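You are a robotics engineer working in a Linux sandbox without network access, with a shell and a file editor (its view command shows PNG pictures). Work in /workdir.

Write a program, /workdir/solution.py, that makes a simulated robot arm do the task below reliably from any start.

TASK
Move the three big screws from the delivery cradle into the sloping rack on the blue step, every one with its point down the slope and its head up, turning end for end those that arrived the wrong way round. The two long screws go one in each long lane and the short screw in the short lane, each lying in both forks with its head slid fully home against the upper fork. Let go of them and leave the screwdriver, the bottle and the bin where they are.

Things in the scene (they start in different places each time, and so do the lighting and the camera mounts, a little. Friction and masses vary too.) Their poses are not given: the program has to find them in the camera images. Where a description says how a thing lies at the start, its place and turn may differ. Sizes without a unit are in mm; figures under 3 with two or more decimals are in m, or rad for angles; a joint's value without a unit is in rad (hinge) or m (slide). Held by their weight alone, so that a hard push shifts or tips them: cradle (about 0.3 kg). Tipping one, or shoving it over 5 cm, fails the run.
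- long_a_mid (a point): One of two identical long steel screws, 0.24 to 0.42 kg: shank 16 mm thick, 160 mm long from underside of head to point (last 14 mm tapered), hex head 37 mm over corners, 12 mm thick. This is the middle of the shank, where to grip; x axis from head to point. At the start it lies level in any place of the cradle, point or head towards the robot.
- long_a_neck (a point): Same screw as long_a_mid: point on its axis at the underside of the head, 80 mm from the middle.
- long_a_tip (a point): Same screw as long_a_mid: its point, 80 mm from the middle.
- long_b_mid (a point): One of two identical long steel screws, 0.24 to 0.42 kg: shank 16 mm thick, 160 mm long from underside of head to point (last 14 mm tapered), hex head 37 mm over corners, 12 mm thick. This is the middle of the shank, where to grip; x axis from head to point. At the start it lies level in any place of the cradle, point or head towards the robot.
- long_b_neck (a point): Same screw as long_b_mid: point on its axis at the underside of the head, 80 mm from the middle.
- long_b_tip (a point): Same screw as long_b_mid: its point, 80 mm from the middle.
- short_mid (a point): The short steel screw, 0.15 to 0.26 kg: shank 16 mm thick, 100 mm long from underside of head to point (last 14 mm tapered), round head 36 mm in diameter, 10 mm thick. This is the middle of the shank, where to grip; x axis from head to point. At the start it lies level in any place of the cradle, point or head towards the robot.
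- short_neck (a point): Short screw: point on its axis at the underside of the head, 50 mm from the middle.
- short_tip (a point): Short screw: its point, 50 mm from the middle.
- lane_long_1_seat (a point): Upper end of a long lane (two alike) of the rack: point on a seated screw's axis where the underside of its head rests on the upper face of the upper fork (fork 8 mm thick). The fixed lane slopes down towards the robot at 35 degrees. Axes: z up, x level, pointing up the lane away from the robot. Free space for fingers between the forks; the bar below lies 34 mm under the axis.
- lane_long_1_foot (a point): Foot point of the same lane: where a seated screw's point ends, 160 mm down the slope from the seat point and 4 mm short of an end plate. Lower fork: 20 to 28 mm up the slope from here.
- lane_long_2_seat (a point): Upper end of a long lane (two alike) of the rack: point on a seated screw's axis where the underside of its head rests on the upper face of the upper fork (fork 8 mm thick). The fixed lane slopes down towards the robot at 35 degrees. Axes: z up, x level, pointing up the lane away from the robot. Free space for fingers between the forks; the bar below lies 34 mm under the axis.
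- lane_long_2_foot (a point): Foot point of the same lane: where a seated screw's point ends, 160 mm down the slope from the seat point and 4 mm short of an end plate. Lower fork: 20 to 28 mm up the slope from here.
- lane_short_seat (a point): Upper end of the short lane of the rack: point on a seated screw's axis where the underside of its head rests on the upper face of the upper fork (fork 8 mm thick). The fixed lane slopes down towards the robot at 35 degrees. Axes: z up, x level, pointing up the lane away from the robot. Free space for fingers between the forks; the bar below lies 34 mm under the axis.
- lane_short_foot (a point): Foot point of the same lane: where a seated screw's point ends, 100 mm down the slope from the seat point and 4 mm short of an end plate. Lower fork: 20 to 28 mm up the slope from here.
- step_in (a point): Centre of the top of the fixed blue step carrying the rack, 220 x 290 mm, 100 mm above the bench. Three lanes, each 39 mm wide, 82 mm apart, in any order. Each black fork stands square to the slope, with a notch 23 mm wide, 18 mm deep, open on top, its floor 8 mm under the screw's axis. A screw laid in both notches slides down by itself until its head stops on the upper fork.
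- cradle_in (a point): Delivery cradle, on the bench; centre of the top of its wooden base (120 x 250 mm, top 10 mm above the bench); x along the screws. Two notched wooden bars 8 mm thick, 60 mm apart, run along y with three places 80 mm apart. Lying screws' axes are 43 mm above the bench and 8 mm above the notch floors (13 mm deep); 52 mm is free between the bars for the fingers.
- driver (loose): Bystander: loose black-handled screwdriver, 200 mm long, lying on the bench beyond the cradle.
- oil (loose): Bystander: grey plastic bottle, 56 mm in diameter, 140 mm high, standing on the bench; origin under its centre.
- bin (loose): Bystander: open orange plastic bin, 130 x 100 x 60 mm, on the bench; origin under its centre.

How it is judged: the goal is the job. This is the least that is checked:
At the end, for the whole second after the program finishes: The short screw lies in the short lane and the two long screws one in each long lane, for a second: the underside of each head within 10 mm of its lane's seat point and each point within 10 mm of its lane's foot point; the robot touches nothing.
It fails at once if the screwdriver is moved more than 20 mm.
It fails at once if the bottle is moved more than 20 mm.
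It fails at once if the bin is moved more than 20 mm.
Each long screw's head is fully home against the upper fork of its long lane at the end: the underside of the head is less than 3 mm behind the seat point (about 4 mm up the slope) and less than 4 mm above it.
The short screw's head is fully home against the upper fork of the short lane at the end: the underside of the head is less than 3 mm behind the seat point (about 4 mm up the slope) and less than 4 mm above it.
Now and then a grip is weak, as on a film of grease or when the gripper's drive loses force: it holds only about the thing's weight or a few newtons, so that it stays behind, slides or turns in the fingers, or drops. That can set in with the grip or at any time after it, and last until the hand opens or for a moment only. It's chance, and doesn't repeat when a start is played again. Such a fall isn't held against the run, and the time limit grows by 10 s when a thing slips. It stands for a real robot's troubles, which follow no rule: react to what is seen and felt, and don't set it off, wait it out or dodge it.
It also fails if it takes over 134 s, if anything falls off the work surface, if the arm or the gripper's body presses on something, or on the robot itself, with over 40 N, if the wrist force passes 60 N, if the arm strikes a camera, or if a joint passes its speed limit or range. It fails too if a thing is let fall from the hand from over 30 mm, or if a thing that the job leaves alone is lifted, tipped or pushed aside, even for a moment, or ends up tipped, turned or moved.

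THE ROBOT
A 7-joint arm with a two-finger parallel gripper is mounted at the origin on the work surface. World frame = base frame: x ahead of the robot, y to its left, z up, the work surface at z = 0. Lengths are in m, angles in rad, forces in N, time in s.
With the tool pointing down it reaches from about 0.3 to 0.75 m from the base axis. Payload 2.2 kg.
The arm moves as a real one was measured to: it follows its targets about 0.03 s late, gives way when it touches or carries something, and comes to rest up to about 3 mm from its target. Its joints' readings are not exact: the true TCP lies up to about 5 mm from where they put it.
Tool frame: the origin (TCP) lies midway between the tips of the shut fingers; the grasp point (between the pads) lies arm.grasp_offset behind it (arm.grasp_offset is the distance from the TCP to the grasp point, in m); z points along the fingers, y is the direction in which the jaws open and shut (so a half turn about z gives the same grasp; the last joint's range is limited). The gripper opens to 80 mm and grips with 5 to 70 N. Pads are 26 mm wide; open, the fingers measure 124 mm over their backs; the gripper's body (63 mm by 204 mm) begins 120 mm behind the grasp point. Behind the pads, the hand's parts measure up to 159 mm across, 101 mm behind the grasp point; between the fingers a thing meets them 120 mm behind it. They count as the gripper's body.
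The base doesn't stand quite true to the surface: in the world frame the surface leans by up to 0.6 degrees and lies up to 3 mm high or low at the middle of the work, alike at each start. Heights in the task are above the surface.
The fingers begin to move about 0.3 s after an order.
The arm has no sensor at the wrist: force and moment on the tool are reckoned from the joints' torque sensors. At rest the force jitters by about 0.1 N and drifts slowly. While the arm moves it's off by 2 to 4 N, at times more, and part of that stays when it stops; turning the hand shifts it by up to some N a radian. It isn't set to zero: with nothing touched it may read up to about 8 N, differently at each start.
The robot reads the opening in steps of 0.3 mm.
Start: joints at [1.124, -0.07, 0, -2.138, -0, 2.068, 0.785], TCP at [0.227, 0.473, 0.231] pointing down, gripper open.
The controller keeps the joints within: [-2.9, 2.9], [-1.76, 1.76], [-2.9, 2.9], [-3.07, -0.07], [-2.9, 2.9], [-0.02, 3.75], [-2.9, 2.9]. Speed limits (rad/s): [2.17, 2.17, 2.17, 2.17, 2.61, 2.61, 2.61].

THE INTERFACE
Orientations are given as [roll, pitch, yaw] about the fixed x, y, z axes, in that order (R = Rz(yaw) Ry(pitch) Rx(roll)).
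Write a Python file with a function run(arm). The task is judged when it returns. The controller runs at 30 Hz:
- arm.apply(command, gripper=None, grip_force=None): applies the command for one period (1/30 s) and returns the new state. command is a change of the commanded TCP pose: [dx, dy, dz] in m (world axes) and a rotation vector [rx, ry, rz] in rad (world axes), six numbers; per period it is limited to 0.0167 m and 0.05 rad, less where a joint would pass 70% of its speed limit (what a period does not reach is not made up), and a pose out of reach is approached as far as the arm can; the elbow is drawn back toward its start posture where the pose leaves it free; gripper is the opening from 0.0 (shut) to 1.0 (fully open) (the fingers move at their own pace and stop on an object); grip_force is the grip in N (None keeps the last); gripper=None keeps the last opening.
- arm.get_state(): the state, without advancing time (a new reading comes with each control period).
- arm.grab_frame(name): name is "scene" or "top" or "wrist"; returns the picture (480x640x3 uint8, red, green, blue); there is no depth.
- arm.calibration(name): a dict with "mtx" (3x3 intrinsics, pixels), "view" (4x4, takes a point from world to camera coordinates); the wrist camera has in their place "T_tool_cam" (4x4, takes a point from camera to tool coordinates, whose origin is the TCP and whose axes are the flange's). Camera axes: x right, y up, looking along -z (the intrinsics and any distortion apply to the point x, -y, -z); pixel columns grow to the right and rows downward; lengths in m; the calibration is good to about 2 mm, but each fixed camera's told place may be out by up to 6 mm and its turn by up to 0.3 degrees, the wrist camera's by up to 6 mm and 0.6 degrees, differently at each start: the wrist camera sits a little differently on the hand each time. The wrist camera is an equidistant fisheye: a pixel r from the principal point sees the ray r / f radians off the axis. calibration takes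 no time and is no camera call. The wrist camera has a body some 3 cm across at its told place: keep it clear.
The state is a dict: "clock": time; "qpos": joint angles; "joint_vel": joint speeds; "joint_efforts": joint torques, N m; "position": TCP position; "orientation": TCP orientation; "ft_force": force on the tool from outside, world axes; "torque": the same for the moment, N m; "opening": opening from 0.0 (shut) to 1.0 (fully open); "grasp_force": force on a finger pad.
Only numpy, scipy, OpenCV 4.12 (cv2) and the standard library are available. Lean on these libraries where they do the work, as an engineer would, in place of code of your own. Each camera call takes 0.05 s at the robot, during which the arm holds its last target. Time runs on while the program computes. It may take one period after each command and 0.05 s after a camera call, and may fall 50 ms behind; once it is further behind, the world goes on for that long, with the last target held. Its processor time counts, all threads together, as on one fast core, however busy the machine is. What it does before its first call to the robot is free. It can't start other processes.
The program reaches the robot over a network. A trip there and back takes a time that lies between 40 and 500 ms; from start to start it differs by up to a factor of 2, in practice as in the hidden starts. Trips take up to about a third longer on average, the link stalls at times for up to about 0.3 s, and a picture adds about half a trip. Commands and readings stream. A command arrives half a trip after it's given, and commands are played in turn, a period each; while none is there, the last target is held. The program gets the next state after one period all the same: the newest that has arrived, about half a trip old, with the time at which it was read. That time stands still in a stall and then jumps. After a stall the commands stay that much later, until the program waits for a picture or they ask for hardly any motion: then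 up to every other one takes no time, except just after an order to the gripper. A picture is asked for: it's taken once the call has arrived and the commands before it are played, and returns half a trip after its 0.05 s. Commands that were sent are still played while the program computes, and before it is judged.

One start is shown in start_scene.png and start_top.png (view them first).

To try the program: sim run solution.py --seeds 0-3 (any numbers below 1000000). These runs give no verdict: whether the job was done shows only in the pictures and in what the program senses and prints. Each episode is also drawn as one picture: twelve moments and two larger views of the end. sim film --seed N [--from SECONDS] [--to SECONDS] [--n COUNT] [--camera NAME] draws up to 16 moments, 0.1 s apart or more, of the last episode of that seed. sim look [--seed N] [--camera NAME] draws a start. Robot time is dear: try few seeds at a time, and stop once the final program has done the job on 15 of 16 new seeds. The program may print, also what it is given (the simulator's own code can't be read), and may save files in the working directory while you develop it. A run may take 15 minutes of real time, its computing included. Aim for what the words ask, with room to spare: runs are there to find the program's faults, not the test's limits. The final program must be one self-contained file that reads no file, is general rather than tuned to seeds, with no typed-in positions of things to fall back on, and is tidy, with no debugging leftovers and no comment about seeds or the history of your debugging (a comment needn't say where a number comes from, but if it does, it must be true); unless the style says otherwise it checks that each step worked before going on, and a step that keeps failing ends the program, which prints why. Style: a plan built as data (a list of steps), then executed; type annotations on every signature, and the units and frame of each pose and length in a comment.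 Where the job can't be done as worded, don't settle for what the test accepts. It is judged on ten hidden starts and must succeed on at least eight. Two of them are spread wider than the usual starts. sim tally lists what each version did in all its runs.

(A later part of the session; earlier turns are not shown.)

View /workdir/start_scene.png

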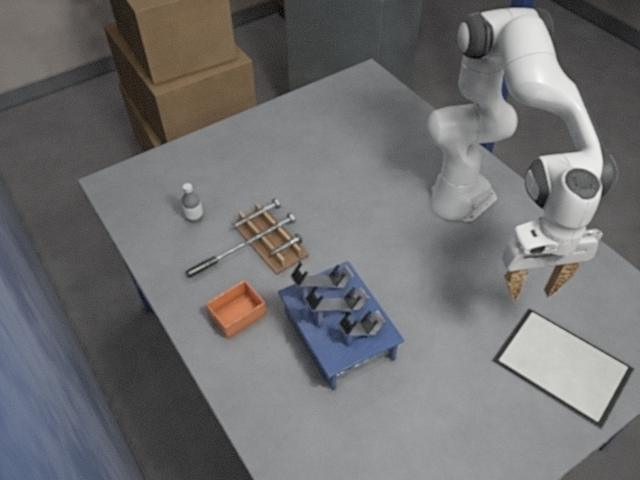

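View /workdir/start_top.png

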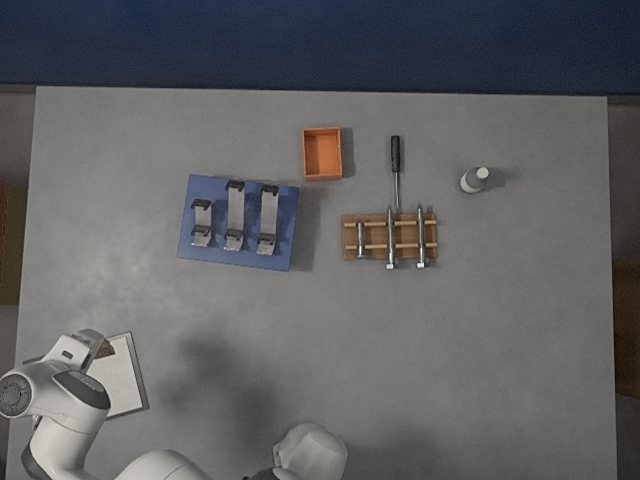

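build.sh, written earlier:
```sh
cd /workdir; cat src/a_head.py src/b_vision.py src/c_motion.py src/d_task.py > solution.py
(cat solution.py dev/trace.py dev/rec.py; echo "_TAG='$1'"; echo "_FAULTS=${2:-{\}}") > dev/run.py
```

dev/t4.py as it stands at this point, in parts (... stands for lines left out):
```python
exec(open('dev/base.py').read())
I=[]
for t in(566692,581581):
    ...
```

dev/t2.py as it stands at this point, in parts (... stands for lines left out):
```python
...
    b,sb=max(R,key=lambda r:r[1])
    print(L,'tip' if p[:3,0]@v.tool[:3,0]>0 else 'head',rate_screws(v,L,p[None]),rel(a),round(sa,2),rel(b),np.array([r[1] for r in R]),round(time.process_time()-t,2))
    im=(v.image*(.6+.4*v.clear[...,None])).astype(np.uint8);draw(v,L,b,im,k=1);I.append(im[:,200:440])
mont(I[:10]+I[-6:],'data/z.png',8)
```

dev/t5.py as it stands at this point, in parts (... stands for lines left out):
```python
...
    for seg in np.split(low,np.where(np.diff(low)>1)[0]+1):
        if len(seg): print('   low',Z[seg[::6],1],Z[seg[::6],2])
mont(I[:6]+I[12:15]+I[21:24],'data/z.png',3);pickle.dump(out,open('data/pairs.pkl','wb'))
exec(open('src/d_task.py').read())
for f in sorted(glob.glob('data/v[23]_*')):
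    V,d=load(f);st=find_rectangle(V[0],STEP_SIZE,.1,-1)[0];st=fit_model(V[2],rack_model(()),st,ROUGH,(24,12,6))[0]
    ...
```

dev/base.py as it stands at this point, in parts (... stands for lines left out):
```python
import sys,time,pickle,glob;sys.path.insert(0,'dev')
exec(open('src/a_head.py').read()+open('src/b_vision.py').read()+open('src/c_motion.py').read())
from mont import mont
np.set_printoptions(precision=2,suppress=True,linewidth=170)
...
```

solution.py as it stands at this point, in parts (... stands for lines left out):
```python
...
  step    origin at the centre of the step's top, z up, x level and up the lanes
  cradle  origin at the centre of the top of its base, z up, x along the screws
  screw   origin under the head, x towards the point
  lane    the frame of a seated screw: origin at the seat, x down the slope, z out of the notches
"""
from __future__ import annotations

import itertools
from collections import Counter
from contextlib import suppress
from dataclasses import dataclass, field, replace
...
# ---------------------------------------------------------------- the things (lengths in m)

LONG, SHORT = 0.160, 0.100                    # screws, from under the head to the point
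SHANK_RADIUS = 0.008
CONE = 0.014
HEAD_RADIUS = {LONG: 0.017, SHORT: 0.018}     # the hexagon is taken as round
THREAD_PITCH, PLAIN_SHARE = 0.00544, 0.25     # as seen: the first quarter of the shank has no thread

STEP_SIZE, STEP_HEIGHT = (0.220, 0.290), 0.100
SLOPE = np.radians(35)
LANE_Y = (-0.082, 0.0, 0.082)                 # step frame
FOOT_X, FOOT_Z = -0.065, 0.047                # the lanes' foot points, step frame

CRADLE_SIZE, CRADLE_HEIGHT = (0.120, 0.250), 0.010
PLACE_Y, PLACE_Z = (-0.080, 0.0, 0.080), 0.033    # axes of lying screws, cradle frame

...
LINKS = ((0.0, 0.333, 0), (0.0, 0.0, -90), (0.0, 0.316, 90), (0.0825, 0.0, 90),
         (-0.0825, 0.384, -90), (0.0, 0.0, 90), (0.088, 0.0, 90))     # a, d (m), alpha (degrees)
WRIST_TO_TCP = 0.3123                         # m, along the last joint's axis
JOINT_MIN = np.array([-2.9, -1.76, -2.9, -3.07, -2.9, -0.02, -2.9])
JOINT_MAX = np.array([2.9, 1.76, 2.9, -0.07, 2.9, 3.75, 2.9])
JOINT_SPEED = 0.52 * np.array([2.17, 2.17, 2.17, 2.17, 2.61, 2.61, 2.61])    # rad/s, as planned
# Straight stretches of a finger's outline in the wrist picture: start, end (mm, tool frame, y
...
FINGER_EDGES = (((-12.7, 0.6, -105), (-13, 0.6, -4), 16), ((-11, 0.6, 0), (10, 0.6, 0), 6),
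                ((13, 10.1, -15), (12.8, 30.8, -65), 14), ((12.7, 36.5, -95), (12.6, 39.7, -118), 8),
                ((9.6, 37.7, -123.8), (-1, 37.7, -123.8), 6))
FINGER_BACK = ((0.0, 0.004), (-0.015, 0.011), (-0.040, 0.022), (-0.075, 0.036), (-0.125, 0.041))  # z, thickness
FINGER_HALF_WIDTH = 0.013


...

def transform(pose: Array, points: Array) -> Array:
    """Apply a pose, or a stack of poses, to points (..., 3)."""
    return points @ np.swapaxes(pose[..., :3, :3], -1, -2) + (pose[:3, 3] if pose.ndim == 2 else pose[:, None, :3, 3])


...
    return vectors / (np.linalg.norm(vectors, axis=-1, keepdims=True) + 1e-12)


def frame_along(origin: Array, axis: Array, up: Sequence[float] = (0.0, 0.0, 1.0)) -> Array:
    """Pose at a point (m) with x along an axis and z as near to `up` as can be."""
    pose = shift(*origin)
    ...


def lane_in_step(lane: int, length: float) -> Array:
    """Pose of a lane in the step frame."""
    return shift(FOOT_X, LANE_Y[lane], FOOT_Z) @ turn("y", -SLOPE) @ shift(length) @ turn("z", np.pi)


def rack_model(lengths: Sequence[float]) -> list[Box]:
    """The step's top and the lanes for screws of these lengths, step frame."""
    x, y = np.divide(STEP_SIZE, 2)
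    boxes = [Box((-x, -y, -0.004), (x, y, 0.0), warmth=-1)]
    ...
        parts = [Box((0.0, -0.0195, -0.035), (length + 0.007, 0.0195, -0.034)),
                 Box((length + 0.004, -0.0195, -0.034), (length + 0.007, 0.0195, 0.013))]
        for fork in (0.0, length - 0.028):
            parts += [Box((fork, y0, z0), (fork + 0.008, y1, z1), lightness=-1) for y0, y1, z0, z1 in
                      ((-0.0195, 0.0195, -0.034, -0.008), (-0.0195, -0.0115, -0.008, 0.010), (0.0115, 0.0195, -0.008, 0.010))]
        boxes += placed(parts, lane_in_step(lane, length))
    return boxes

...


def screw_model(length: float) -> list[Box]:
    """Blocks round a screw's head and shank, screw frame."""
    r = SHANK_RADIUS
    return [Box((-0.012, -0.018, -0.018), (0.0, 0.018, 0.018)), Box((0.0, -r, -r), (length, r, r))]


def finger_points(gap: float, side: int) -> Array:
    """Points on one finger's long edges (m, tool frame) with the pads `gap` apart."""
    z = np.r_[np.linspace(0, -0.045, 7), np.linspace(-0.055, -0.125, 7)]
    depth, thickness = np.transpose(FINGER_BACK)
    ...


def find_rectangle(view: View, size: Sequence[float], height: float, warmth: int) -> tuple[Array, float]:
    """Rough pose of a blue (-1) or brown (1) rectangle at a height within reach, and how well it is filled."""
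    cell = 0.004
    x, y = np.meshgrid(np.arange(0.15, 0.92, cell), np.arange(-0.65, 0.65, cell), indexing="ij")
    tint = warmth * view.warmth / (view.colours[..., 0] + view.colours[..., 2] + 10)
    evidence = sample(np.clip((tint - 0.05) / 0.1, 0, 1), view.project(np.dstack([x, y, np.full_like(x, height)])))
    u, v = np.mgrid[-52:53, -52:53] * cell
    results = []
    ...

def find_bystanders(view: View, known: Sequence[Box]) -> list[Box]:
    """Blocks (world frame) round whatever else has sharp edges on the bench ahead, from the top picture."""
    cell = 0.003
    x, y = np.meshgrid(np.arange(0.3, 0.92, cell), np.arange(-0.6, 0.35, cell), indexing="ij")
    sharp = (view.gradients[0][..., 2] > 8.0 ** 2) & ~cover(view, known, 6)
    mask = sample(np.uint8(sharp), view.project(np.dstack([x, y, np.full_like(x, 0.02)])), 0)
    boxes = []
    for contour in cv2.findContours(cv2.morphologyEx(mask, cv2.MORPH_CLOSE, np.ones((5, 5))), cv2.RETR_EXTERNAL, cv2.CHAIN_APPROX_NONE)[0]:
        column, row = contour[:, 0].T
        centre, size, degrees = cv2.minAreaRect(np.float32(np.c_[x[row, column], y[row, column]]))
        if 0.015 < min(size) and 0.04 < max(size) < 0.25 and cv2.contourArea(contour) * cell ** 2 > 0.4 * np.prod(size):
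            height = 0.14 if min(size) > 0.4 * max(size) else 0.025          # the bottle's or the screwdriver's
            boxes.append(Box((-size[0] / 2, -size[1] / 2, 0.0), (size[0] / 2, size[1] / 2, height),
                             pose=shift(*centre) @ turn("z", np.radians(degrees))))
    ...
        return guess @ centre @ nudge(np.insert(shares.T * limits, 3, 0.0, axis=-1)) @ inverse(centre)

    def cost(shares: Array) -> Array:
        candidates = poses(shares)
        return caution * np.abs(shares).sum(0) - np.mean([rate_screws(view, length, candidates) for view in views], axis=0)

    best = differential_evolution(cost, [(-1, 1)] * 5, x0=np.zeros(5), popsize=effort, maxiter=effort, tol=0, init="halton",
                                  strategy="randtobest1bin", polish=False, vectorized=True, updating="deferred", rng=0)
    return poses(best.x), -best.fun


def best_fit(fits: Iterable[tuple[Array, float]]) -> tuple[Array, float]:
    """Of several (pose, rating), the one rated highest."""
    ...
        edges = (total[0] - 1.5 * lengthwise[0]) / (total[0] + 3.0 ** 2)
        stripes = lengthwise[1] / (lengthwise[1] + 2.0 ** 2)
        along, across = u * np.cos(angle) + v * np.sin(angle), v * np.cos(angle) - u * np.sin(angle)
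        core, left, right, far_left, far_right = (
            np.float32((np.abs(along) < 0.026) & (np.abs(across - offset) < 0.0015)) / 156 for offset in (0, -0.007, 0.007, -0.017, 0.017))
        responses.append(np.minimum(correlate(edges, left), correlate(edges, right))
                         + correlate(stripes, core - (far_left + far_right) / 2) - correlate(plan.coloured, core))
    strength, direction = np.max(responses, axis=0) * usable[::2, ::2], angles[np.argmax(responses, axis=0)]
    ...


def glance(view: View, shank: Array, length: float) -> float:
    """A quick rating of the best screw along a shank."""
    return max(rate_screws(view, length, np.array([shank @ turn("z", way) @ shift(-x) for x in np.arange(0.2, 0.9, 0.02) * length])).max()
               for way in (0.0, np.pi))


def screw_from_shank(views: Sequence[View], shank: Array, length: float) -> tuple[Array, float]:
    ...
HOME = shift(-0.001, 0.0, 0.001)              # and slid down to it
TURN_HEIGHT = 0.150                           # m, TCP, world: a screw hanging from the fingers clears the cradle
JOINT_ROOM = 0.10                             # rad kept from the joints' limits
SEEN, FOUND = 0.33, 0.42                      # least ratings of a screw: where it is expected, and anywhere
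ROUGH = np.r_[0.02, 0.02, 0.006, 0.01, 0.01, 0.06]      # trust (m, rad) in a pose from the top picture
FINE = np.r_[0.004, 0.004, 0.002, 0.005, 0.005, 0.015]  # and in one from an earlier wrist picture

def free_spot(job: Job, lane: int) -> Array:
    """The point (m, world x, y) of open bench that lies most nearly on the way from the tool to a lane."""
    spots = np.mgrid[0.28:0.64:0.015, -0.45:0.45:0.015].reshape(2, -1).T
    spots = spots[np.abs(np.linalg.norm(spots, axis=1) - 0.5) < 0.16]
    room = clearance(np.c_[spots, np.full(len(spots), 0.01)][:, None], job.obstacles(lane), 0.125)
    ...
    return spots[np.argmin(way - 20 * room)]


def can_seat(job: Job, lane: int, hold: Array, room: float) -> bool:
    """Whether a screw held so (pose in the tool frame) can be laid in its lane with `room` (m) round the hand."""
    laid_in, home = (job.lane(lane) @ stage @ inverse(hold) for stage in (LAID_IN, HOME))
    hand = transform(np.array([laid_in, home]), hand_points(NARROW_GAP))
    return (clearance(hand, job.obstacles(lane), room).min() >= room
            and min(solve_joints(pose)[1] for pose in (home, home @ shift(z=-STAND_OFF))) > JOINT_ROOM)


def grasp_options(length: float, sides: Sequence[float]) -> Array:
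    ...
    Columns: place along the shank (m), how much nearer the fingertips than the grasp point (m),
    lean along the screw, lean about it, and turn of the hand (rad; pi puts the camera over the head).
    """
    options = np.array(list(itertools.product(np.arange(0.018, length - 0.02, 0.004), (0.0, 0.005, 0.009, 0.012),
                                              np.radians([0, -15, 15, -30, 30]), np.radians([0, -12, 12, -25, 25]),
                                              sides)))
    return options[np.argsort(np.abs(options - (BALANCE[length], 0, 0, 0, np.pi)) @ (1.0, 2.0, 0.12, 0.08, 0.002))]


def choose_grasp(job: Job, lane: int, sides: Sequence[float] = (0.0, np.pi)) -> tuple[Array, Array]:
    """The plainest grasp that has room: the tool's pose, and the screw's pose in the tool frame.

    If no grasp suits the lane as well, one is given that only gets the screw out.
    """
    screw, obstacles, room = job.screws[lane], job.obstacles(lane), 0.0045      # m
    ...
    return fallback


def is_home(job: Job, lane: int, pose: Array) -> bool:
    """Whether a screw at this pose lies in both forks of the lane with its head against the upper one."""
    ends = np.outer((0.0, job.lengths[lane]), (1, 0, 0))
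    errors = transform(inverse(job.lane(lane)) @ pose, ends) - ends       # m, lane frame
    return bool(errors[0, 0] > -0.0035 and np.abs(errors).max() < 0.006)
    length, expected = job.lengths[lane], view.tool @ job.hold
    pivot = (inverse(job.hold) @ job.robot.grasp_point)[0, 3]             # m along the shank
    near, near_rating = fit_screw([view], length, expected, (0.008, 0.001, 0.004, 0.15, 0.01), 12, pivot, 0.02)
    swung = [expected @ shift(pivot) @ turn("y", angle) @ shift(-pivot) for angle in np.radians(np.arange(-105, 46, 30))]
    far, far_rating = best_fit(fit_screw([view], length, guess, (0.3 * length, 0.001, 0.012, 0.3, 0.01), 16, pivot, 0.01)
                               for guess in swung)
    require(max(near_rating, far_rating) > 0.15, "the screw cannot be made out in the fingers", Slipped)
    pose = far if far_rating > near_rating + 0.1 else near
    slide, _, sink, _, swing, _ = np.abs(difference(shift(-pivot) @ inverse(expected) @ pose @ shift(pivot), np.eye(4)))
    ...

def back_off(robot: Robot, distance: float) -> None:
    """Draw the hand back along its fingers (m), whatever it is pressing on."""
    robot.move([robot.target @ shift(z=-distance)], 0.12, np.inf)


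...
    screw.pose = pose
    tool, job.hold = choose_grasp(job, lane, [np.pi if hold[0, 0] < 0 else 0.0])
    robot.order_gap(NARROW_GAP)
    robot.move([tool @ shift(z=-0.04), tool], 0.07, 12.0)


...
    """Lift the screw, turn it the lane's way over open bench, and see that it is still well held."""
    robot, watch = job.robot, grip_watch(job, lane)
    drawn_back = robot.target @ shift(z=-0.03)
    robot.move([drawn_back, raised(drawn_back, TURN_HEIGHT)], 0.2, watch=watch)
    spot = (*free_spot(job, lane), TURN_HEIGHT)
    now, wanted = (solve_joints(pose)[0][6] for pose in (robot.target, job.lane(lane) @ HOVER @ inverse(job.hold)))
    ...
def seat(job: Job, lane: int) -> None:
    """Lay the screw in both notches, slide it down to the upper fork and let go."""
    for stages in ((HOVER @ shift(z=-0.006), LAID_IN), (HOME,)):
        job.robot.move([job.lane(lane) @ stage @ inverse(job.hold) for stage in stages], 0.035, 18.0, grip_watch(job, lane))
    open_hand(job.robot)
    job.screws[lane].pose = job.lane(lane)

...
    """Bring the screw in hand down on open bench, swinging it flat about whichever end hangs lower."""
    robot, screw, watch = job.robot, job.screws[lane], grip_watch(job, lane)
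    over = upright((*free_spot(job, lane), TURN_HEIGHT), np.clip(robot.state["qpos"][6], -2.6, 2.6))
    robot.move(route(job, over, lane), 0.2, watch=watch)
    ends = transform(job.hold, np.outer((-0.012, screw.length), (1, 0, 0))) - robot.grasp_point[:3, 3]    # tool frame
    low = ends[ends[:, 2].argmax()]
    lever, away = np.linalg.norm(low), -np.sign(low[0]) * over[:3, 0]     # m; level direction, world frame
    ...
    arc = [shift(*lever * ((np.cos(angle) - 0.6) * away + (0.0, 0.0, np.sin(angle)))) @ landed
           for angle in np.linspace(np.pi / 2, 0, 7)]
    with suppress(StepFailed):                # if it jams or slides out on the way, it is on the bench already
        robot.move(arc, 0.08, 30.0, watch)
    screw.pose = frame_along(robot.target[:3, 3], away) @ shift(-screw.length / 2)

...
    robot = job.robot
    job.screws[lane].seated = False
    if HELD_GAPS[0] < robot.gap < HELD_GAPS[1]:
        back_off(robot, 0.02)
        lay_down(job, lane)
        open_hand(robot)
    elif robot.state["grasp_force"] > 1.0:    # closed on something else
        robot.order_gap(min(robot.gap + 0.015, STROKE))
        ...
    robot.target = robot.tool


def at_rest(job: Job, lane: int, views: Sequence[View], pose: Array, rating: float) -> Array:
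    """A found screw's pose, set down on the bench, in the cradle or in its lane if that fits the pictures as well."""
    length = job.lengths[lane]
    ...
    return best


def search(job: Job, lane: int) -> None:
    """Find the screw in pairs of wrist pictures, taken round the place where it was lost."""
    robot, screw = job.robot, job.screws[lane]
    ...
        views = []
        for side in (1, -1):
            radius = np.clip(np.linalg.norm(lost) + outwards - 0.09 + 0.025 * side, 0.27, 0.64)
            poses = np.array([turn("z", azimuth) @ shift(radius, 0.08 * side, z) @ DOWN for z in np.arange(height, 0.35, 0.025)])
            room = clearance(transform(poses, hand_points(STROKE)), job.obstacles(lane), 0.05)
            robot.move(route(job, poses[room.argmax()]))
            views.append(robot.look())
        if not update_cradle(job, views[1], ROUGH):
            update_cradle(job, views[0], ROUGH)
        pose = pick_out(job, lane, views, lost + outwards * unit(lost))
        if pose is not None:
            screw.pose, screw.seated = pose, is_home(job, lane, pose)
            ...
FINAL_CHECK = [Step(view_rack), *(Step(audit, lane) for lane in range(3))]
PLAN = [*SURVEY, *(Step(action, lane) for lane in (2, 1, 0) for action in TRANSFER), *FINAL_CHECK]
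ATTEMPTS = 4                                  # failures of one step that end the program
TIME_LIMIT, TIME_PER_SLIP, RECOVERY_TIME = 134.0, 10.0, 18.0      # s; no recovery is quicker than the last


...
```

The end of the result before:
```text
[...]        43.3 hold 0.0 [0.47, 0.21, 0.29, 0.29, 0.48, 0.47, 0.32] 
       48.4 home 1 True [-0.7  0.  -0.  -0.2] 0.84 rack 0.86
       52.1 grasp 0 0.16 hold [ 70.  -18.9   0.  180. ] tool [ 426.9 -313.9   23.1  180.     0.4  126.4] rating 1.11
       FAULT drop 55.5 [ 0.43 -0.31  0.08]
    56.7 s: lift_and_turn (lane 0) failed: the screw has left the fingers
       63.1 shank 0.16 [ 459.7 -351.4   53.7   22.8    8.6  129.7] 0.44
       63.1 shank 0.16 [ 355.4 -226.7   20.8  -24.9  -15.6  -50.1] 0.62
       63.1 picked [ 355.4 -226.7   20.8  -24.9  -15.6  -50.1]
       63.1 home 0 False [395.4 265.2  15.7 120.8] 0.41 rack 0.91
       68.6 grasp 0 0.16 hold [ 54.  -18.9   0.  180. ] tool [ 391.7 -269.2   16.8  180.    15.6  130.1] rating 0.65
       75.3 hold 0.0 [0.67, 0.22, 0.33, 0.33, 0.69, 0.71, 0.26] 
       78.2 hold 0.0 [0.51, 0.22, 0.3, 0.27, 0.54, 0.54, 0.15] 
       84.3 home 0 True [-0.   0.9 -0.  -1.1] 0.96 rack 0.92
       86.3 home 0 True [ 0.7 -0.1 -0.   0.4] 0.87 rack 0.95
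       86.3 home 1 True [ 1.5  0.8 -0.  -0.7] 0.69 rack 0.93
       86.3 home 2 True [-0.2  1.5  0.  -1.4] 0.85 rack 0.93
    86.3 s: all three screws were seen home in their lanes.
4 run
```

```bash
cd /workdir; python3 - <<'E'
exec(open('dev/base.py').read())
V,d=load('data/v5_569240.pkl');I=[v.image for v in V[-4:-1]]
V,d=load('data/v5_547024.pkl');I+=[v.image for v in V[6:9]]
mont(I,'data/z.png',3)
Z=np.array([[s['clock'],s['opening']*80,s['grasp_force'],*(s['position']*1e3),*s['ft_force']] for _,_,s in d['log']]);print(Z[(Z[:,0]>20.7)&(Z[:,0]<24)][::4].round(1))
E
sim film --seed 10 --from 20.5 --to 29 --n 12
```

View /workdir/data/z.png

```text
[[ 20.8  12.3  50.  546.4 343.3 189.8   3.4   1.9   2.2]
 [ 20.9  12.3  50.  546.4 343.2 189.8   3.5   1.7   2.2]
 [ 21.   12.3  50.  546.4 343.3 189.7   3.5   1.6   2.3]
 [ 21.2  12.3  50.  546.4 343.2 189.6   4.    1.4   2.7]
 [ 21.3  12.3  50.  546.1 343.1 187.6   4.4   1.9   1.9]
 [ 21.4  12.3  50.  546.3 343.2 183.9   3.8   2.1   1.6]
 [ 21.5  13.8   8.9 548.5 343.3 180.2   3.8   1.6   1.3]
 [ 21.6  17.6   0.  550.9 344.1 179.2   3.1   1.4   4.8]
 [ 21.8  16.3   0.  555.3 345.2 172.6   4.5   1.5   3.6]
 [ 22.   12.3  50.  556.4 345.9 171.9  -6.   -2.8  12.9]
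 [ 22.1  12.3  50.  556.5 345.8 171.7 -10.7  -4.7  17.9]
 [ 22.2  12.3  50.  556.5 345.8 171.7 -13.1  -6.   19.7]
 [ 22.4  12.3  50.  556.8 346.2 171.9 -13.4  -5.   20.3]
 [ 22.5  12.3  50.  556.8 346.3 171.8 -13.5  -5.4  20.8]
 [ 22.6  12.3  50.  556.7 346.3 171.8 -13.2  -5.9  22.4]
 [ 22.8  12.3  50.  556.6 346.4 172.1  -3.5  -2.1  13. ]
 [ 22.9  12.3  50.  555.1 346.3 172.7   5.8   2.4   2.2]
 [ 23.   12.3  50.  549.8 345.2 180.4   5.6   3.    1.6]
 [ 23.2  12.3  50.  549.5 344.2 180.9   7.2   3.1   2.5]
 [ 23.3  12.3  50.  549.7 343.9 180.9   5.9   2.2   1.1]
 [ 23.4  12.3  50.  549.7 345.3 184.6   4.5   2.4   1. ]
 [ 23.5  12.3  50.  548.4 345.  189.1   5.9   1.5   0.4]
 [ 23.7  12.3  50.  542.8 344.  196.6   6.5   2.8  -1.7]
 [ 23.8  12.3  50.  537.5 342.  206.1   5.7   2.2   2.2]
 [ 24.   12.3  50.  536.2 341.3 201.6   4.7   3.2   2.1]]
picture: /workdir/pics/part_0_10.png
```

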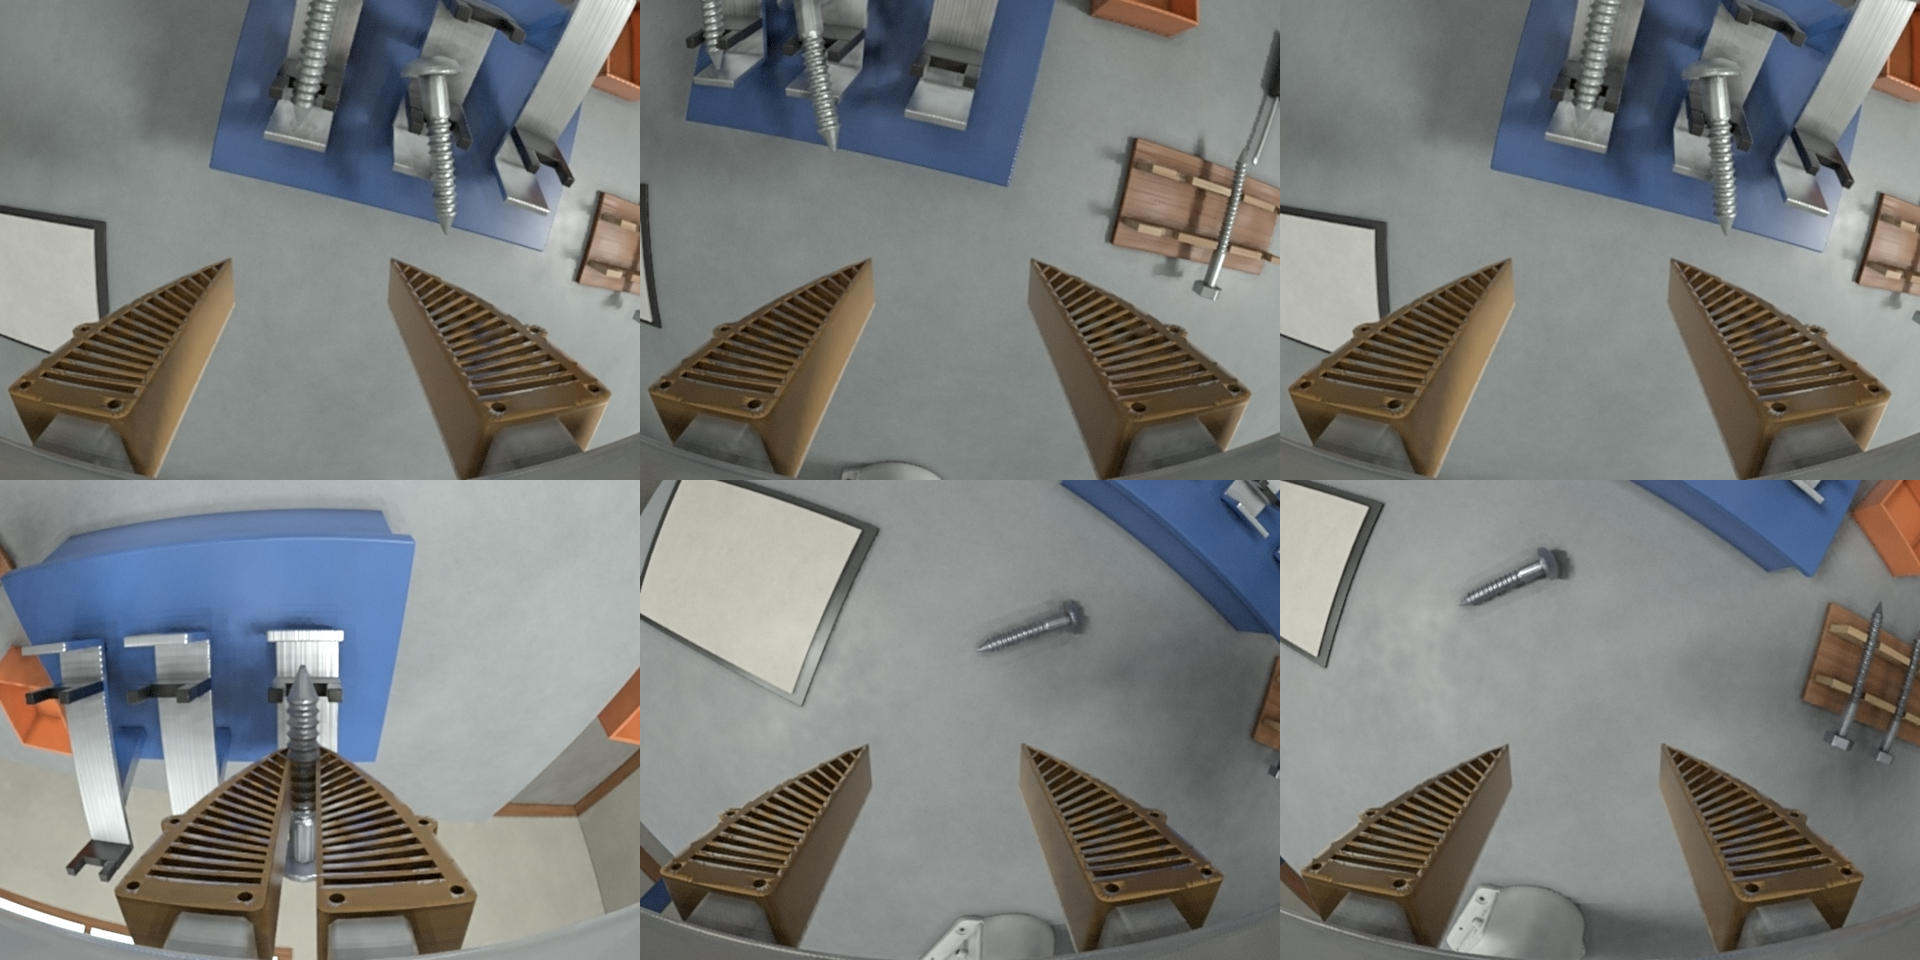

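```bash
cd /workdir; python3 - <<'E'
s=open('src/d_task.py').read()
def rep(a,b):
    global s
    assert a in s,a
    s=s.replace(a,b)
rep("SEEN, FOUND = 0.33, 0.42","SEEN, FOUND = 0.33, 0.52")
rep("np.mgrid[0.28:0.64:0.015, -0.45:0.45:0.015]","np.mgrid[0.28:0.64:0.015, -0.45:0.36:0.015]")
rep('''    options = np.array(list(itertools.product(np.arange(0.018, length - 0.02, 0.004), (0.0, 0.005, 0.009, 0.012),
                                              np.radians([0, -15, 15, -30, 30]), np.radians([0, -12, 12, -25, 25]),
                                              sides)))
''','''    options = np.array(list(itertools.product(
        np.arange(0.018, length - 0.008, 0.004), (0.0, 0.005, 0.009, 0.012),
        np.radians([0, -15, 15, -30, 30]), np.radians([0, -12, 12, -25, 25]), sides)))
''')
a=s.index("    If no grasp suits the lane as well");b=s.index("def is_home")
s=s[:a]+'''    If no grasp suits the lane as well, one is given that only gets the screw out, by a squeeze if need be.
    """
    screw, obstacles = job.screws[lane], job.obstacles(lane)
    ample, tight = 0.0045, 0.001              # m round the hand
    lying = frame_along(screw.pose[:3, 3], screw.pose[:3, 0])
    points = np.vstack([hand_points(NARROW_GAP), *(finger_points(2 * SHANK_RADIUS, side) for side in (-1, 1))])
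    options = grasp_options(screw.length, sides)
    fallback, fallback_room, reachable, seatable = None, tight, {}, {}
    for batch in np.array_split(options, len(options) // 60):
        along, shallow, pitch, roll, side = batch.T
        zero = np.zeros(len(batch))
        grips = (nudge(np.c_[along, zero, zero, zero, pitch, zero])
                 @ nudge(np.c_[zero, zero, shallow, zero, zero, side]) @ DOWN @ inverse(job.robot.grasp_point))
        tools = lying @ nudge(np.c_[zero, zero, zero, roll, zero, zero]) @ grips
        hand = transform(tools, points)
        rooms = np.where(hand[..., 2].min(1) > job.bench + 0.0015, clearance(hand, obstacles, ample), 0.0)
        for option, tool, hold, room in zip(batch, tools, inverse(grips), rooms):
            if room < ample and room <= fallback_room:
                continue
            turning, holding = tuple(option[2:]), tuple(option[[0, 2, 4]])
            if turning not in reachable:
                reachable[turning] = in_reach(tool)
            if not reachable[turning]:
                continue
            if room >= ample:
                if holding not in seatable:
                    seatable[holding] = can_seat(job, lane, hold, 0.004)
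                if seatable[holding]:
                    return tool, hold
            if room > fallback_room:
                fallback, fallback_room = (tool, hold), room
    require(fallback is not None, "there is no room for the fingers round the screw")
    return fallback


'''+s[b:]
rep('''    return (clearance(hand, job.obstacles(lane), room).min() >= room
            and min(solve_joints(pose)[1] for pose in (home, home @ shift(z=-STAND_OFF))) > JOINT_ROOM)
''','''    return clearance(hand, job.obstacles(lane), room).min() >= room and in_reach(home)
''')
rep("def can_seat",'''def in_reach(tool: Array) -> bool:
    """Whether the joints allow a tool pose, and standing off from it."""
    return all(solve_joints(pose)[1] > JOINT_ROOM for pose in (tool, tool @ shift(z=-STAND_OFF)))


def can_seat''')
rep("tool], 0.07, 12.0)","tool], 0.07, 15.0)")
rep("        back_off(robot, 0.02)\n","        back_off(robot, 0.02)\n        robot.settle()\n")
a=s.index("def at_rest");b=s.index("def search")
s=s[:a]+'''def at_rest(job: Job, lane: int, views: Sequence[View], pose: Array, rating: float) -> tuple[Array, float]:
    """A found screw's pose and rating, set down on the bench, in the cradle or in its lane if that fits as well."""
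    length = job.lengths[lane]
    ends = transform(pose, axis_points(0.0, length - CONE))
    guesses = [job.lane(lane)]
    for heights in (job.bench + np.array([HEAD_RADIUS[length], SHANK_RADIUS]), [job.cradle[2, 3] + PLACE_Z] * 2):
        neck, shoulder = np.c_[ends[:, :2], heights]
        guesses.append(frame_along(neck, shoulder - neck))
    rest, rest_rating = best_fit(fit_screw(views, length, guess, (0.012, 0.008, 0, 0, 0.08), 14) for guess in guesses)
    if rest_rating > rating - 0.07:
        return rest, max(rating, rest_rating)
    return pose, rating if ends[:, 2].min() > job.bench else 0.0


def other_screws(job: Job, lane: int, views: Sequence[View]) -> tuple[list[Box], set[float]]:
    """Blocks (world frame) round the other screws that lie where they did, and the lengths (m) of any that do not."""
    unmoved, missing = [], set()
    for other in job.screws[:lane] + job.screws[lane + 1:]:
        axis = transform(other.pose, axis_points(0.0, other.length / 2, other.length))
        showing = [view for view in views if sample(view.clear, view.project(axis), 0).all()]
        if showing and fit_screw(showing, other.length, other.pose, (0.006, 0.005, 0.003, 0, 0.04), 10)[1] < SEEN:
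            missing.add(other.length)
        else:
            unmoved += placed(screw_model(other.length), other.pose)
    return unmoved, missing


def pick_out(job: Job, lane: int, views: Sequence[View], centre: Array) -> Array | None:
    """Pose of a lane's screw in two pictures, round `centre` (m, world x, y), or None."""
    length = job.lengths[lane]
    unmoved, missing = other_screws(job, lane, views)
    x, y = np.divide(STEP_SIZE, 2)
    rack = Box((-x, -y, 0.0), (x, y, 0.14), pose=job.step)
    best, best_rating = None, FOUND
    for view in views[::-1]:
        known = cover(view, unmoved, 2)
        shanks = find_shanks(view, np.r_[centre, 0.035], known, 4)
        if np.linalg.norm(centre - job.step[:2, 3]) < 0.25:
            shanks += find_shanks(view, np.r_[centre, STEP_HEIGHT + 0.06], known | ~cover(view, [rack], 0), 4)
        for shank in sorted(shanks, key=lambda shank: -glance(view, shank, length))[:3]:
            pose, rating = screw_from_shank(views, shank, length)
            if rating < SEEN or any(screw_from_shank(views, shank, other)[1] > rating for other in missing - {length}):
                continue
            pose, rating = at_rest(job, lane, views, pose, rating)
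            if clearance(transform(pose, axis_points(length / 2))[None], job.bystanders, 0.01)[0] < 0.01:
                rating -= 0.1                 # the screwdriver looks somewhat like a screw
            if rating > best_rating:
                best, best_rating = pose, rating
            if best_rating > FOUND + 0.15:
                return best
    return best


'''+s[b:]
rep('''            poses = np.array([turn("z", azimuth) @ shift(radius, 0.08 * side, z) @ DOWN for z in np.arange(height, 0.35, 0.025)])
''','''            poses = np.array([turn("z", azimuth) @ shift(radius, 0.08 * side, z) @ DOWN
                              for z in np.arange(height, 0.35, 0.025)])
''')
rep('''        pose = pick_out(''','''        if np.linalg.norm(views[1].camera[:2, 3] - job.step[:2, 3]) < 0.2:
            with suppress(StepFailed):
                update_step(job, views[1])
        pose = pick_out(''')
rep("np.outer((0.0, job.lengths[lane]), (1, 0, 0))","axis_points(0.0, job.lengths[lane])")
rep("np.outer((-0.012, screw.length), (1, 0, 0))) - robot.grasp_point[:3, 3]    # tool","axis_points(-0.012, screw.length)) - robot.grasp_point[:3, 3]      # tool")
rep('''    swung = [expected @ shift(pivot) @ turn("y", angle) @ shift(-pivot) for angle in np.radians(np.arange(-105, 46, 30))]
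    far, far_rating = best_fit(fit_screw([view], length, guess, (0.3 * length, 0.001, 0.012, 0.3, 0.01), 16, pivot, 0.01)
                               for guess in swung)
''','''    far, far_rating = best_fit(fit_screw([view], length, expected @ shift(pivot) @ turn("y", angle) @ shift(-pivot),
                                         (0.3 * length, 0.001, 0.012, 0.3, 0.01), 16, pivot, 0.01)
                               for angle in np.radians(np.arange(-105, 46, 30)))
''')
rep('''        job.robot.move([job.lane(lane) @ stage @ inverse(job.hold) for stage in stages], 0.035, 18.0, grip_watch(job, lane))
''','''        poses = [job.lane(lane) @ stage @ inverse(job.hold) for stage in stages]
        job.robot.move(poses, speed=0.035, force_limit=18.0, watch=grip_watch(job, lane))
''')
rep("tool], 0.07, 15.0)","tool], speed=0.07, force_limit=15.0)")
rep("TURN_HEIGHT)], 0.2, watch","TURN_HEIGHT)], speed=0.2, watch")
rep("lane), 0.2, watch","lane), speed=0.2, watch")
rep("arc, 0.08, 30.0, watch)","arc, speed=0.08, force_limit=30.0, watch=watch)")
rep("], 0.12, np.inf)","], speed=0.12, force_limit=np.inf)")
rep("RECOVERY_TIME = 134.0, 10.0, 18.0      # s; no recovery is quicker than the last","RECOVERY_TIME = 134.0, 10.0, 18.0      # s; the last is the least that a recovery takes")
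open('src/d_task.py','w').write(s)

s=open('src/a_head.py').read()
rep("def frame_along",'''def axis_points(*distances: float) -> Array:
    """Points at these distances (m) along a frame's x axis, in that frame."""
    return np.outer(distances, (1.0, 0.0, 0.0))


def frame_along''')
rep('''  lane    the frame of a seated screw: origin at the seat, x down the slope, z out of the notches
''','''  lane    the frame of a seated screw: origin at the seat, x down the slope, z out of the notches

The top camera finds the step and the cradle roughly. All else is measured by fitting models to
wrist pictures, after that camera has been calibrated on the fingers. The plan, at the end of the
file, is a list of steps; when one fails its check, steps that find the screw again are put in.
''')
rep('''    return points @ np.swapaxes(pose[..., :3, :3], -1, -2) + (pose[:3, 3] if pose.ndim == 2 else pose[:, None, :3, 3])''','''    origin = pose[:3, 3] if pose.ndim == 2 else pose[:, None, :3, 3]
    return points @ np.swapaxes(pose[..., :3, :3], -1, -2) + origin''')
rep('''            parts += [Box((fork, y0, z0), (fork + 0.008, y1, z1), lightness=-1) for y0, y1, z0, z1 in
                      ((-0.0195, 0.0195, -0.034, -0.008), (-0.0195, -0.0115, -0.008, 0.010), (0.0115, 0.0195, -0.008, 0.010))]
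''','''            parts += [Box((fork, -0.0195, -0.034), (fork + 0.008, 0.0195, -0.008), lightness=-1),
                      Box((fork, -0.0195, -0.008), (fork + 0.008, -0.0115, 0.010), lightness=-1),
                      Box((fork, 0.0115, -0.008), (fork + 0.008, 0.0195, 0.010), lightness=-1)]
''')
rep("for screws of these lengths, step","for screws of these lengths (m), step")
rep("Pose of a lane in the step frame.","Pose in the step frame of a lane of this length (m).")
rep("with the pads `gap` apart","with the pads `gap` (m) apart")
rep("Blocks round a screw's head and shank, screw frame.","Blocks round the head and shank of a screw of this length (m), screw frame.")
rep("SHANK_RADIUS = 0.008\nCONE = 0.014\n","SHANK_RADIUS = 0.008\nCONE = 0.014                                  # length of the tapered point\n")
rep("STEP_HEIGHT = (0.220, 0.290), 0.100\nSLOPE = np.radians(35)","STEP_HEIGHT = (0.220, 0.290), 0.100    # along its x and y; its top above the bench\nSLOPE = np.radians(35)                        # rad")
rep("CRADLE_HEIGHT = (0.120, 0.250), 0.010","CRADLE_HEIGHT = (0.120, 0.250), 0.010    # of its base, likewise")
rep("-0.02, -2.9])\n","-0.02, -2.9])      # rad\n")
rep("FINGER_BACK = ((0.0, 0.004), (-0.015, 0.011), (-0.040, 0.022), (-0.075, 0.036), (-0.125, 0.041))  # z, thickness\nFINGER_HALF_WIDTH = 0.013","# A finger's thickness (m) at places along the tool's z (m).\nFINGER_BACK = ((0.0, 0.004), (-0.015, 0.011), (-0.040, 0.022), (-0.075, 0.036), (-0.125, 0.041))\nFINGER_HALF_WIDTH = 0.013                     # m")
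open('src/a_head.py','w').write(s)

s=open('src/b_vision.py').read()
rep('''    boxes = []
    for contour in cv2.findContours(cv2.morphologyEx(mask, cv2.MORPH_CLOSE, np.ones((5, 5))), cv2.RETR_EXTERNAL, cv2.CHAIN_APPROX_NONE)[0]:
''','''    mask, boxes = cv2.morphologyEx(mask, cv2.MORPH_CLOSE, np.ones((5, 5))), []
    for contour in cv2.findContours(mask, cv2.RETR_EXTERNAL, cv2.CHAIN_APPROX_NONE)[0]:
''')
rep("0.025          # the bottle's or the screwdriver's","0.025     # m, the bottle's or the screwdriver's")
rep('''        core, left, right, far_left, far_right = (
            np.float32((np.abs(along) < 0.026) & (np.abs(across - offset) < 0.0015)) / 156 for offset in (0, -0.007, 0.007, -0.017, 0.017))
''','''        strips = ((np.abs(along) < 0.026) & (np.abs(across - offset) < 0.0015)
                  for offset in (0, -0.007, 0.007, -0.017, 0.017))
        core, left, right, far_left, far_right = (np.float32(strip / strip.sum()) for strip in strips)
''')
rep('''    return max(rate_screws(view, length, np.array([shank @ turn("z", way) @ shift(-x) for x in np.arange(0.2, 0.9, 0.02) * length])).max()
               for way in (0.0, np.pi))
''','''    poses = [shank @ turn("z", way) @ shift(-x) for way in (0.0, np.pi) for x in np.arange(0.2, 0.9, 0.02) * length]
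    return rate_screws(view, length, np.array(poses)).max()
''')
rep("A quick rating of the best screw along a shank.","A quick rating of the best screw of this length (m) along a shank's pose.")
rep('''        candidates = poses(shares)
        return caution * np.abs(shares).sum(0) - np.mean([rate_screws(view, length, candidates) for view in views], axis=0)

    best = differential_evolution(cost, [(-1, 1)] * 5, x0=np.zeros(5), popsize=effort, maxiter=effort, tol=0, init="halton",
                                  strategy="randtobest1bin", polish=False, vectorized=True, updating="deferred", rng=0)
''','''        candidates = poses(shares)
        ratings = np.mean([rate_screws(view, length, candidates) for view in views], axis=0)
        return caution * np.abs(shares).sum(0) - ratings

    best = differential_evolution(cost, [(-1, 1)] * 5, x0=np.zeros(5), popsize=effort, maxiter=effort, tol=0,
                                  init="halton", strategy="randtobest1bin", polish=False, vectorized=True,
                                  updating="deferred", rng=0)
''')
rep("(-1) or brown (1) rectangle at a height within reach, and how","(-1) or brown (1) rectangle of a size and at a height (m), and how")
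rep('''    evidence = sample(np.clip((tint - 0.05) / 0.1, 0, 1), view.project(np.dstack([x, y, np.full_like(x, height)])))''','''    pixels = view.project(np.dstack([x, y, np.full_like(x, height)]))
    evidence = sample(np.clip((tint - 0.05) / 0.1, 0, 1), pixels)''')
s=s.replace("    cell = 0.004\n","    cell = 0.004                              # m\n").replace("    cell = 0.003\n","    cell = 0.003                              # m\n")
open('src/b_vision.py','w').write(s)
E
bash dev/build.sh v6 "{569240:{1:(8.0,'drop',.3),3:(8.0,'drop',.3)},573908:{1:(7.6,'drop',.3),3:(9.3,'drop',.3)}}"; awk 'length>120{print FILENAME":"FNR": "length}' solution.py; wc -l solution.py; sim run dev/run.py --seeds 12,13 | grep -v drawn
```

```text
1256 solution.py
seed 12: stopped at 134.01 s: out of time (134.01 s, 15.32 s of it while the program computed)
  peaks (forces smoothed over 0.04 s; joint_speed as a share of its limit): {'wrist_N': 7.47, 'joint_speed': 0.68}
  printed:
    tag 569240
       11.7 grasp 2 0.16 hold [ 70.  -18.9   0.  180. ] tool [ 528.7  -94.3   23.2 -180.     0.3 -166.3] rating 0.82
       20.1 hold 0.0 [1.1, 0.22, 0.51, 0.45, 1.06, 1.08, 0.27] 
       FAULT drop 21.2 [0.35 0.04 0.15]
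    22.3 s: carry (lane 2) failed: the screw has left the fingers
       28.9 shank 0.16 [210.8 242.4  16.2   7.    2.9 -13.8] 0.6
       28.9 shank 0.16 [210.6 245.2  12.2   3.    2.2 -15.3] 0.58
       28.9 shank 0.16 [470.5 290.9 170.2 -28.1  43.7  92.3] 0.04
       28.9 shank 0.16 [210.8 244.8  14.4 -16.3   3.1 -15. ] 0.59
       28.9 shank 0.16 [211.3 242.6  16.8 -13.4   2.4 -14. ] 0.59
       28.9 shank 0.16 [583.8  72.6  40.3  31.   41.8 -71. ] 0.22
       28.9 picked [211.  244.5  15.4  -0.1   3.5 -15.2]
       28.9 home 2 False [456.7  17.5  55.8 147.4] 0.22 rack 0.85
       38.0 grasp 2 0.16 hold [ 54.   -9.9   0.  180. ] tool [ 263.1  230.1    2.1 -180.    -3.5  164.5] rating 0.83
       45.4 hold 0.0 [0.66, 0.16, 0.34, 0.3, 0.63, 0.65, 0.24] 
       48.5 hold 0.0 [0.65, 0.28, 0.34, 0.27, 0.65, 0.66, 0.23] 
       54.8 home 2 True [ 0.5 -0.3 -0.   0.1] 0.86 rack 0.81
       58.5 grasp 1 0.1 hold [-46.  -18.9   0.    0. ] tool [ 568.1 -249.1   23.3  180.    -0.1   13.8] rating 0.81
       65.0 hold 0.0 [0.61, 0.28, 0.22, 0.31, 0.62, 0.6, 0.45] 
       FAULT drop 68.0 [0.53 0.24 0.19]
       68.1 hold 0.0 [0.49, 0.3, 0.2, 0.24, 0.5, 0.5, 0.32] 
    69.2 s: seat (lane 1) failed: the screw has left the fingers
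       76.6 shank 0.1 [ 519.8  236.2  163.1  -21.4   11.5 -169.1] 0.78
       76.6 picked [ 519.8  236.2  163.1  -21.4   11.5 -169.1]
       76.6 home 1 False [65.7  1.2 -1.7  0.1] -0.46 rack 0.8
       80.3 grasp 1 0.1 hold [ 62.  -18.9   0.  180. ] tool [463.4 227.1 132.2 180.  -11.5  11.3] rating 0.75
       85.9 hold 0.0 [0.68, 0.15, 0.33, 0.45, 0.72, 0.67, 0.22] 
    85.9 s: lift_and_turn (lane 1) failed: the screw cannot be seated as it is held
       90.7 laid
       97.0 shank 0.1 [353.  181.1  17.6 -10.1   6.5 155.4] 0.75
       97.0 picked [353.  181.1  16.4   0.    6.7 155.4]
       97.0 home 1 False [292.5  24.1 -22.4 -38.2] 0.33 rack 0.8
       100.7 grasp 1 0.1 hold [ 34.   -9.9   0.  180. ] tool [ 323.   194.9    2.6 -180.    -6.7  -23.9] rating 0.67
       105.5 hold 0.0 [0.55, 0.15, 0.26, 0.37, 0.59, 0.56, 0.23] 
       108.3 hold 0.0 [0.45, 0.14, 0.22, 0.23, 0.47, 0.46, 0.23] 
       114.0 home 1 True [-0.2 -0.2  0.   0. ] 0.82 rack 0.86
       117.1 grasp 0 0.16 hold [-70.  -18.9   0.    0. ] tool [ 548.1 -171.8   23.2  180.    -0.    14.1] rating 0.9
       124.0 hold 0.0 [0.62, 0.3, 0.2, 0.28, 0.61, 0.61, 0.37] 
       127.0 hold 0.0 [0.68, 0.38, 0.26, 0.32, 0.7, 0.69, 0.32] 
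       132.3 home 0 True [-0.3  2.   0.   0.6] 0.8 rack 0.74
seed 13: stopped at 134.01 s: out of time (134.01 s, 61.07 s of it while the program computed)
  peaks (forces smoothed over 0.04 s; joint_speed as a share of its limit): {'wrist_N': 6.43, 'joint_speed': 0.58}
  printed:
    tag 573908
       11.9 grasp 2 0.16 hold [ 78.  -18.9   0.  180. ] tool [ 550.9 -185.2   22.7  180.     0.5  168.9] rating 0.71
       20.0 hold 0.0 [0.91, 0.19, 0.36, 0.42, 0.93, 0.9, 0.24] 
       FAULT drop 21.1 [0.4  0.03 0.18]
    23.1 s: carry (lane 2) failed: the screw has left the fingers
       29.2 shank 0.16 [223.6 409.6  94.8  31.3 -15.5  -9.3] 0.21
       29.2 shank 0.16 [ 614.6  349.   196.4  -25.8   18.4 -159. ] 0.11
       29.2 shank 0.16 [ 558.   386.   -28.4  -29.1  -35.4 -154.2] 0.06
       29.2 shank 0.16 [692.5 304.2  51.   34.9  34.3 -48.8] 0.23
       29.2 shank 0.16 [769.6 129.9  66.  -44.5 -34.3 128.3] 0.21
       29.2 shank 0.16 [613.9 313.  206.9  37.4  50.8 -37.3] 0.32
       29.2 picked None
       37.5 shank 0.16 [271.1  -6.4   1.6  20.2  -0.8 101.2] 0.38
       37.5 shank 0.16 [272.6  -6.1   5.1  22.3   0.7 101.9] 0.38
       37.5 shank 0.16 [180.1 475.1 -25.1  42.8 -23.6   2.8] 0.28
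       37.5 shank 0.16 [108.7 442.3   2.2  20.7   2.5  15.2] 0.48
       37.5 shank 0.16 [658.4  10.7  39.7 -18.  -24.4 117.9] 0.08
       37.5 shank 0.16 [539.9 140.6 223.4 -44.9  17.1  33. ] 0.11
       37.5 picked None
       47.0 shank 0.16 [496.3 414.6 -24.4  33.  -48.1  -5.2] 0.08
       47.0 shank 0.16 [434.9 334.1 122.2  21.6  11.5  23.7] 0.04
       47.0 shank 0.16 [380.  234.5 157.5   8.   55.7  20.6] 0.08
       47.0 shank 0.16 [680.   21.   44.  -16.2 -36.9 101.6] 0.13
       47.0 shank 0.16 [535.8  63.7  52.  -25.  -43.   78.4] 0.2
       47.0 shank 0.16 [425.4 219.2 220.6   0.8  43.4  52.1] 0.02
       47.0 picked None
    47.0 s: search (lane 2) failed: the screw is nowhere to be seen
       56.7 shank 0.16 [226.1 406.  100.2  31.7 -16.2 -10. ] 0.2
       56.7 shank 0.16 [ 612.1  349.5  195.4  -25.3   18.5 -159. ] 0.11
       56.7 shank 0.16 [ 645.2  338.1   92.1  -15.8    3.6 -161.7] 0.08
       56.7 shank 0.16 [708.6 301.7  20.2  26.8  -0.7 -70.3] 0.19
       56.7 shank 0.16 [770.8 128.5  64.9 -44.1 -33.4 127.6] 0.22
       56.7 shank 0.16 [624.7 306.8 187.1  40.   50.9 -36.6] 0.31
       56.7 picked None
       66.0 shank 0.16 [283.    1.6  25.5  21.6  24.7 112.1] 0.36
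       66.0 shank 0.16 [271.6  -7.1  -0.1  20.9   0.7 102.2] 0.37
       66.0 shank 0.16 [201.9 479.5 -22.9  47.2 -36.2  -3.8] 0.29
       66.0 shank 0.16 [602.7 152.1 189.1 -46.7  41.8 -27.5] 0.28
       66.0 shank 0.16 [ 258.3  517.2  -10.   -27.   -24.4 -130.5] 0.36
       66.0 shank 0.16 [ 732.6  139.6   71.5   55.7  -34.9 -173.7] 0.1
       66.0 picked None
       75.5 shank 0.16 [503.4 376.8  80.4  28.4  47.4  40.7] 0.07
       75.5 shank 0.16 [439.7 337.3 116.5  21.7  10.9  23.5] 0.04
       75.5 shank 0.16 [ 564.4  313.4  110.8  -12.4   34.2 -155. ] 0.19
       75.5 shank 0.16 [680.   20.8  43.4 -16.4 -36.8 101.4] 0.13
       75.5 shank 0.16 [536.7  63.5  53.4 -25.5 -42.3  79.1] 0.2
       75.5 shank 0.16 [404.4 192.3 172.7   0.5  13.   48.9] 0.03
       75.5 picked None
    75.5 s: search (lane 2) failed: the screw is nowhere to be seen
       85.2 shank 0.16 [223.1 399.8  98.6  31.5 -19.  -10.4] 0.2
       85.2 shank 0.16 [ 613.9  349.   197.8  -25.7   18.6 -159.2] 0.11
       85.2 shank 0.16 [ 545.3  380.   -27.4  -29.5  -43.9 -154.9] 0.07
       85.2 shank 0.16 [668.9 231.3 162.9  43.8  28.4 -49.7] 0.22
       85.2 shank 0.16 [671.  276.5 105.4  45.   50.6 -35.3] 0.3
       85.2 shank 0.16 [699.3 248.9  75.1 -39.1 -50.8 145. ] 0.22
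       85.2 picked None
       94.3 shank 0.16 [277.3 -10.7   6.9  20.7  -6.5  98.3] 0.37
       94.3 shank 0.16 [270.3  -5.9  -2.5  22.5  -5.1 100.1] 0.38
       94.3 shank 0.16 [254.  426.1  64.8  54.7  42.9  76.1] 0.27
       94.3 shank 0.16 [110.6 441.6   4.2  20.7  -1.7  12.9] 0.47
       94.3 shank 0.16 [596.2 156.1 198.7 -48.3  42.2 -28.2] 0.29
       94.3 shank 0.16 [ 243.1  540.5  -79.3  -31.1  -41.8 -123.3] 0.43
       94.3 picked None
       104.2 shank 0.16 [494.4 413.6 -22.2  32.5 -47.2  -4.5] 0.08
       104.2 shank 0.16 [449.5 341.9 107.1  21.2   7.   23.2] 0.06
       104.2 shank 0.16 [381.8 235.2 158.8   7.   57.2  21.4] 0.07
       104.2 shank 0.16 [680.   20.2  42.  -16.2 -36.9 100.9] 0.13
       104.2 shank 0.16 [537.8  57.2  46.6 -33.9 -42.4  80.1] 0.19
       104.2 shank 0.16 [425.3 221.5 221.8  -0.   43.5  50.5] 0.02
       104.2 picked None
    104.2 s: search (lane 2) failed: the screw is nowhere to be seen
       114.0 shank 0.16 [219.6 408.8  94.9  31.6 -16.2 -10.5] 0.21
       114.0 shank 0.16 [ 613.4  350.9  195.7  -25.4   18.3 -158.7] 0.11
       114.0 shank 0.16 [ 542.8  381.1  -29.4  -30.7  -45.  -154.1] 0.08
       114.0 shank 0.16 [675.8 311.3  78.4  35.6  36.1 -47.7] 0.22
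       114.0 shank 0.16 [773.2 118.4  66.3 -42.2 -28.1 123.8] 0.22
       114.0 shank 0.16 [612.2 314.7 208.6  37.3  51.  -37. ] 0.31
       114.0 picked None
       122.8 shank 0.16 [269.6  -9.3  -4.2  20.3  -1.4 101.2] 0.38
       122.8 shank 0.16 [266.7 -12.9 -14.5  22.7   2.8 102.8] 0.37
       122.8 shank 0.16 [179.7 476.1 -26.6  42.9 -23.8   2.7] 0.28
       122.8 shank 0.16 [108.7 442.9   1.7  20.5   0.8  14. ] 0.47
       122.8 shank 0.16 [594.3 156.9 200.1 -47.8  42.  -27.2] 0.29
       122.8 shank 0.16 [ 241.5  541.4  -82.7  -32.8  -44.3 -121.1] 0.44
       122.8 picked None
       133.2 shank 0.16 [505.3 376.3  75.5  34.6  51.3  49.7] 0.06
       133.2 shank 0.16 [439.5 336.  130.2  21.7  15.1  23.6] 0.03
       133.2 shank 0.16 [379.6 234.8 157.1   6.9  55.7  20.2] 0.08
       133.2 shank 0.16 [680.2  20.7  42.3 -16.2 -37.1 101.2] 0.13
       133.2 shank 0.16 [534.3  66.5  54.9 -24.6 -43.1  77. ] 0.2
       133.2 shank 0.16 [420.4 214.5 215.1   0.8  40.6  52. ] 0.02
       133.2 picked None
    133.2 s: search (lane 2) failed: the screw is nowhere to be seen
    Giving up: search (lane 2) has failed 4 times.
2 run
```

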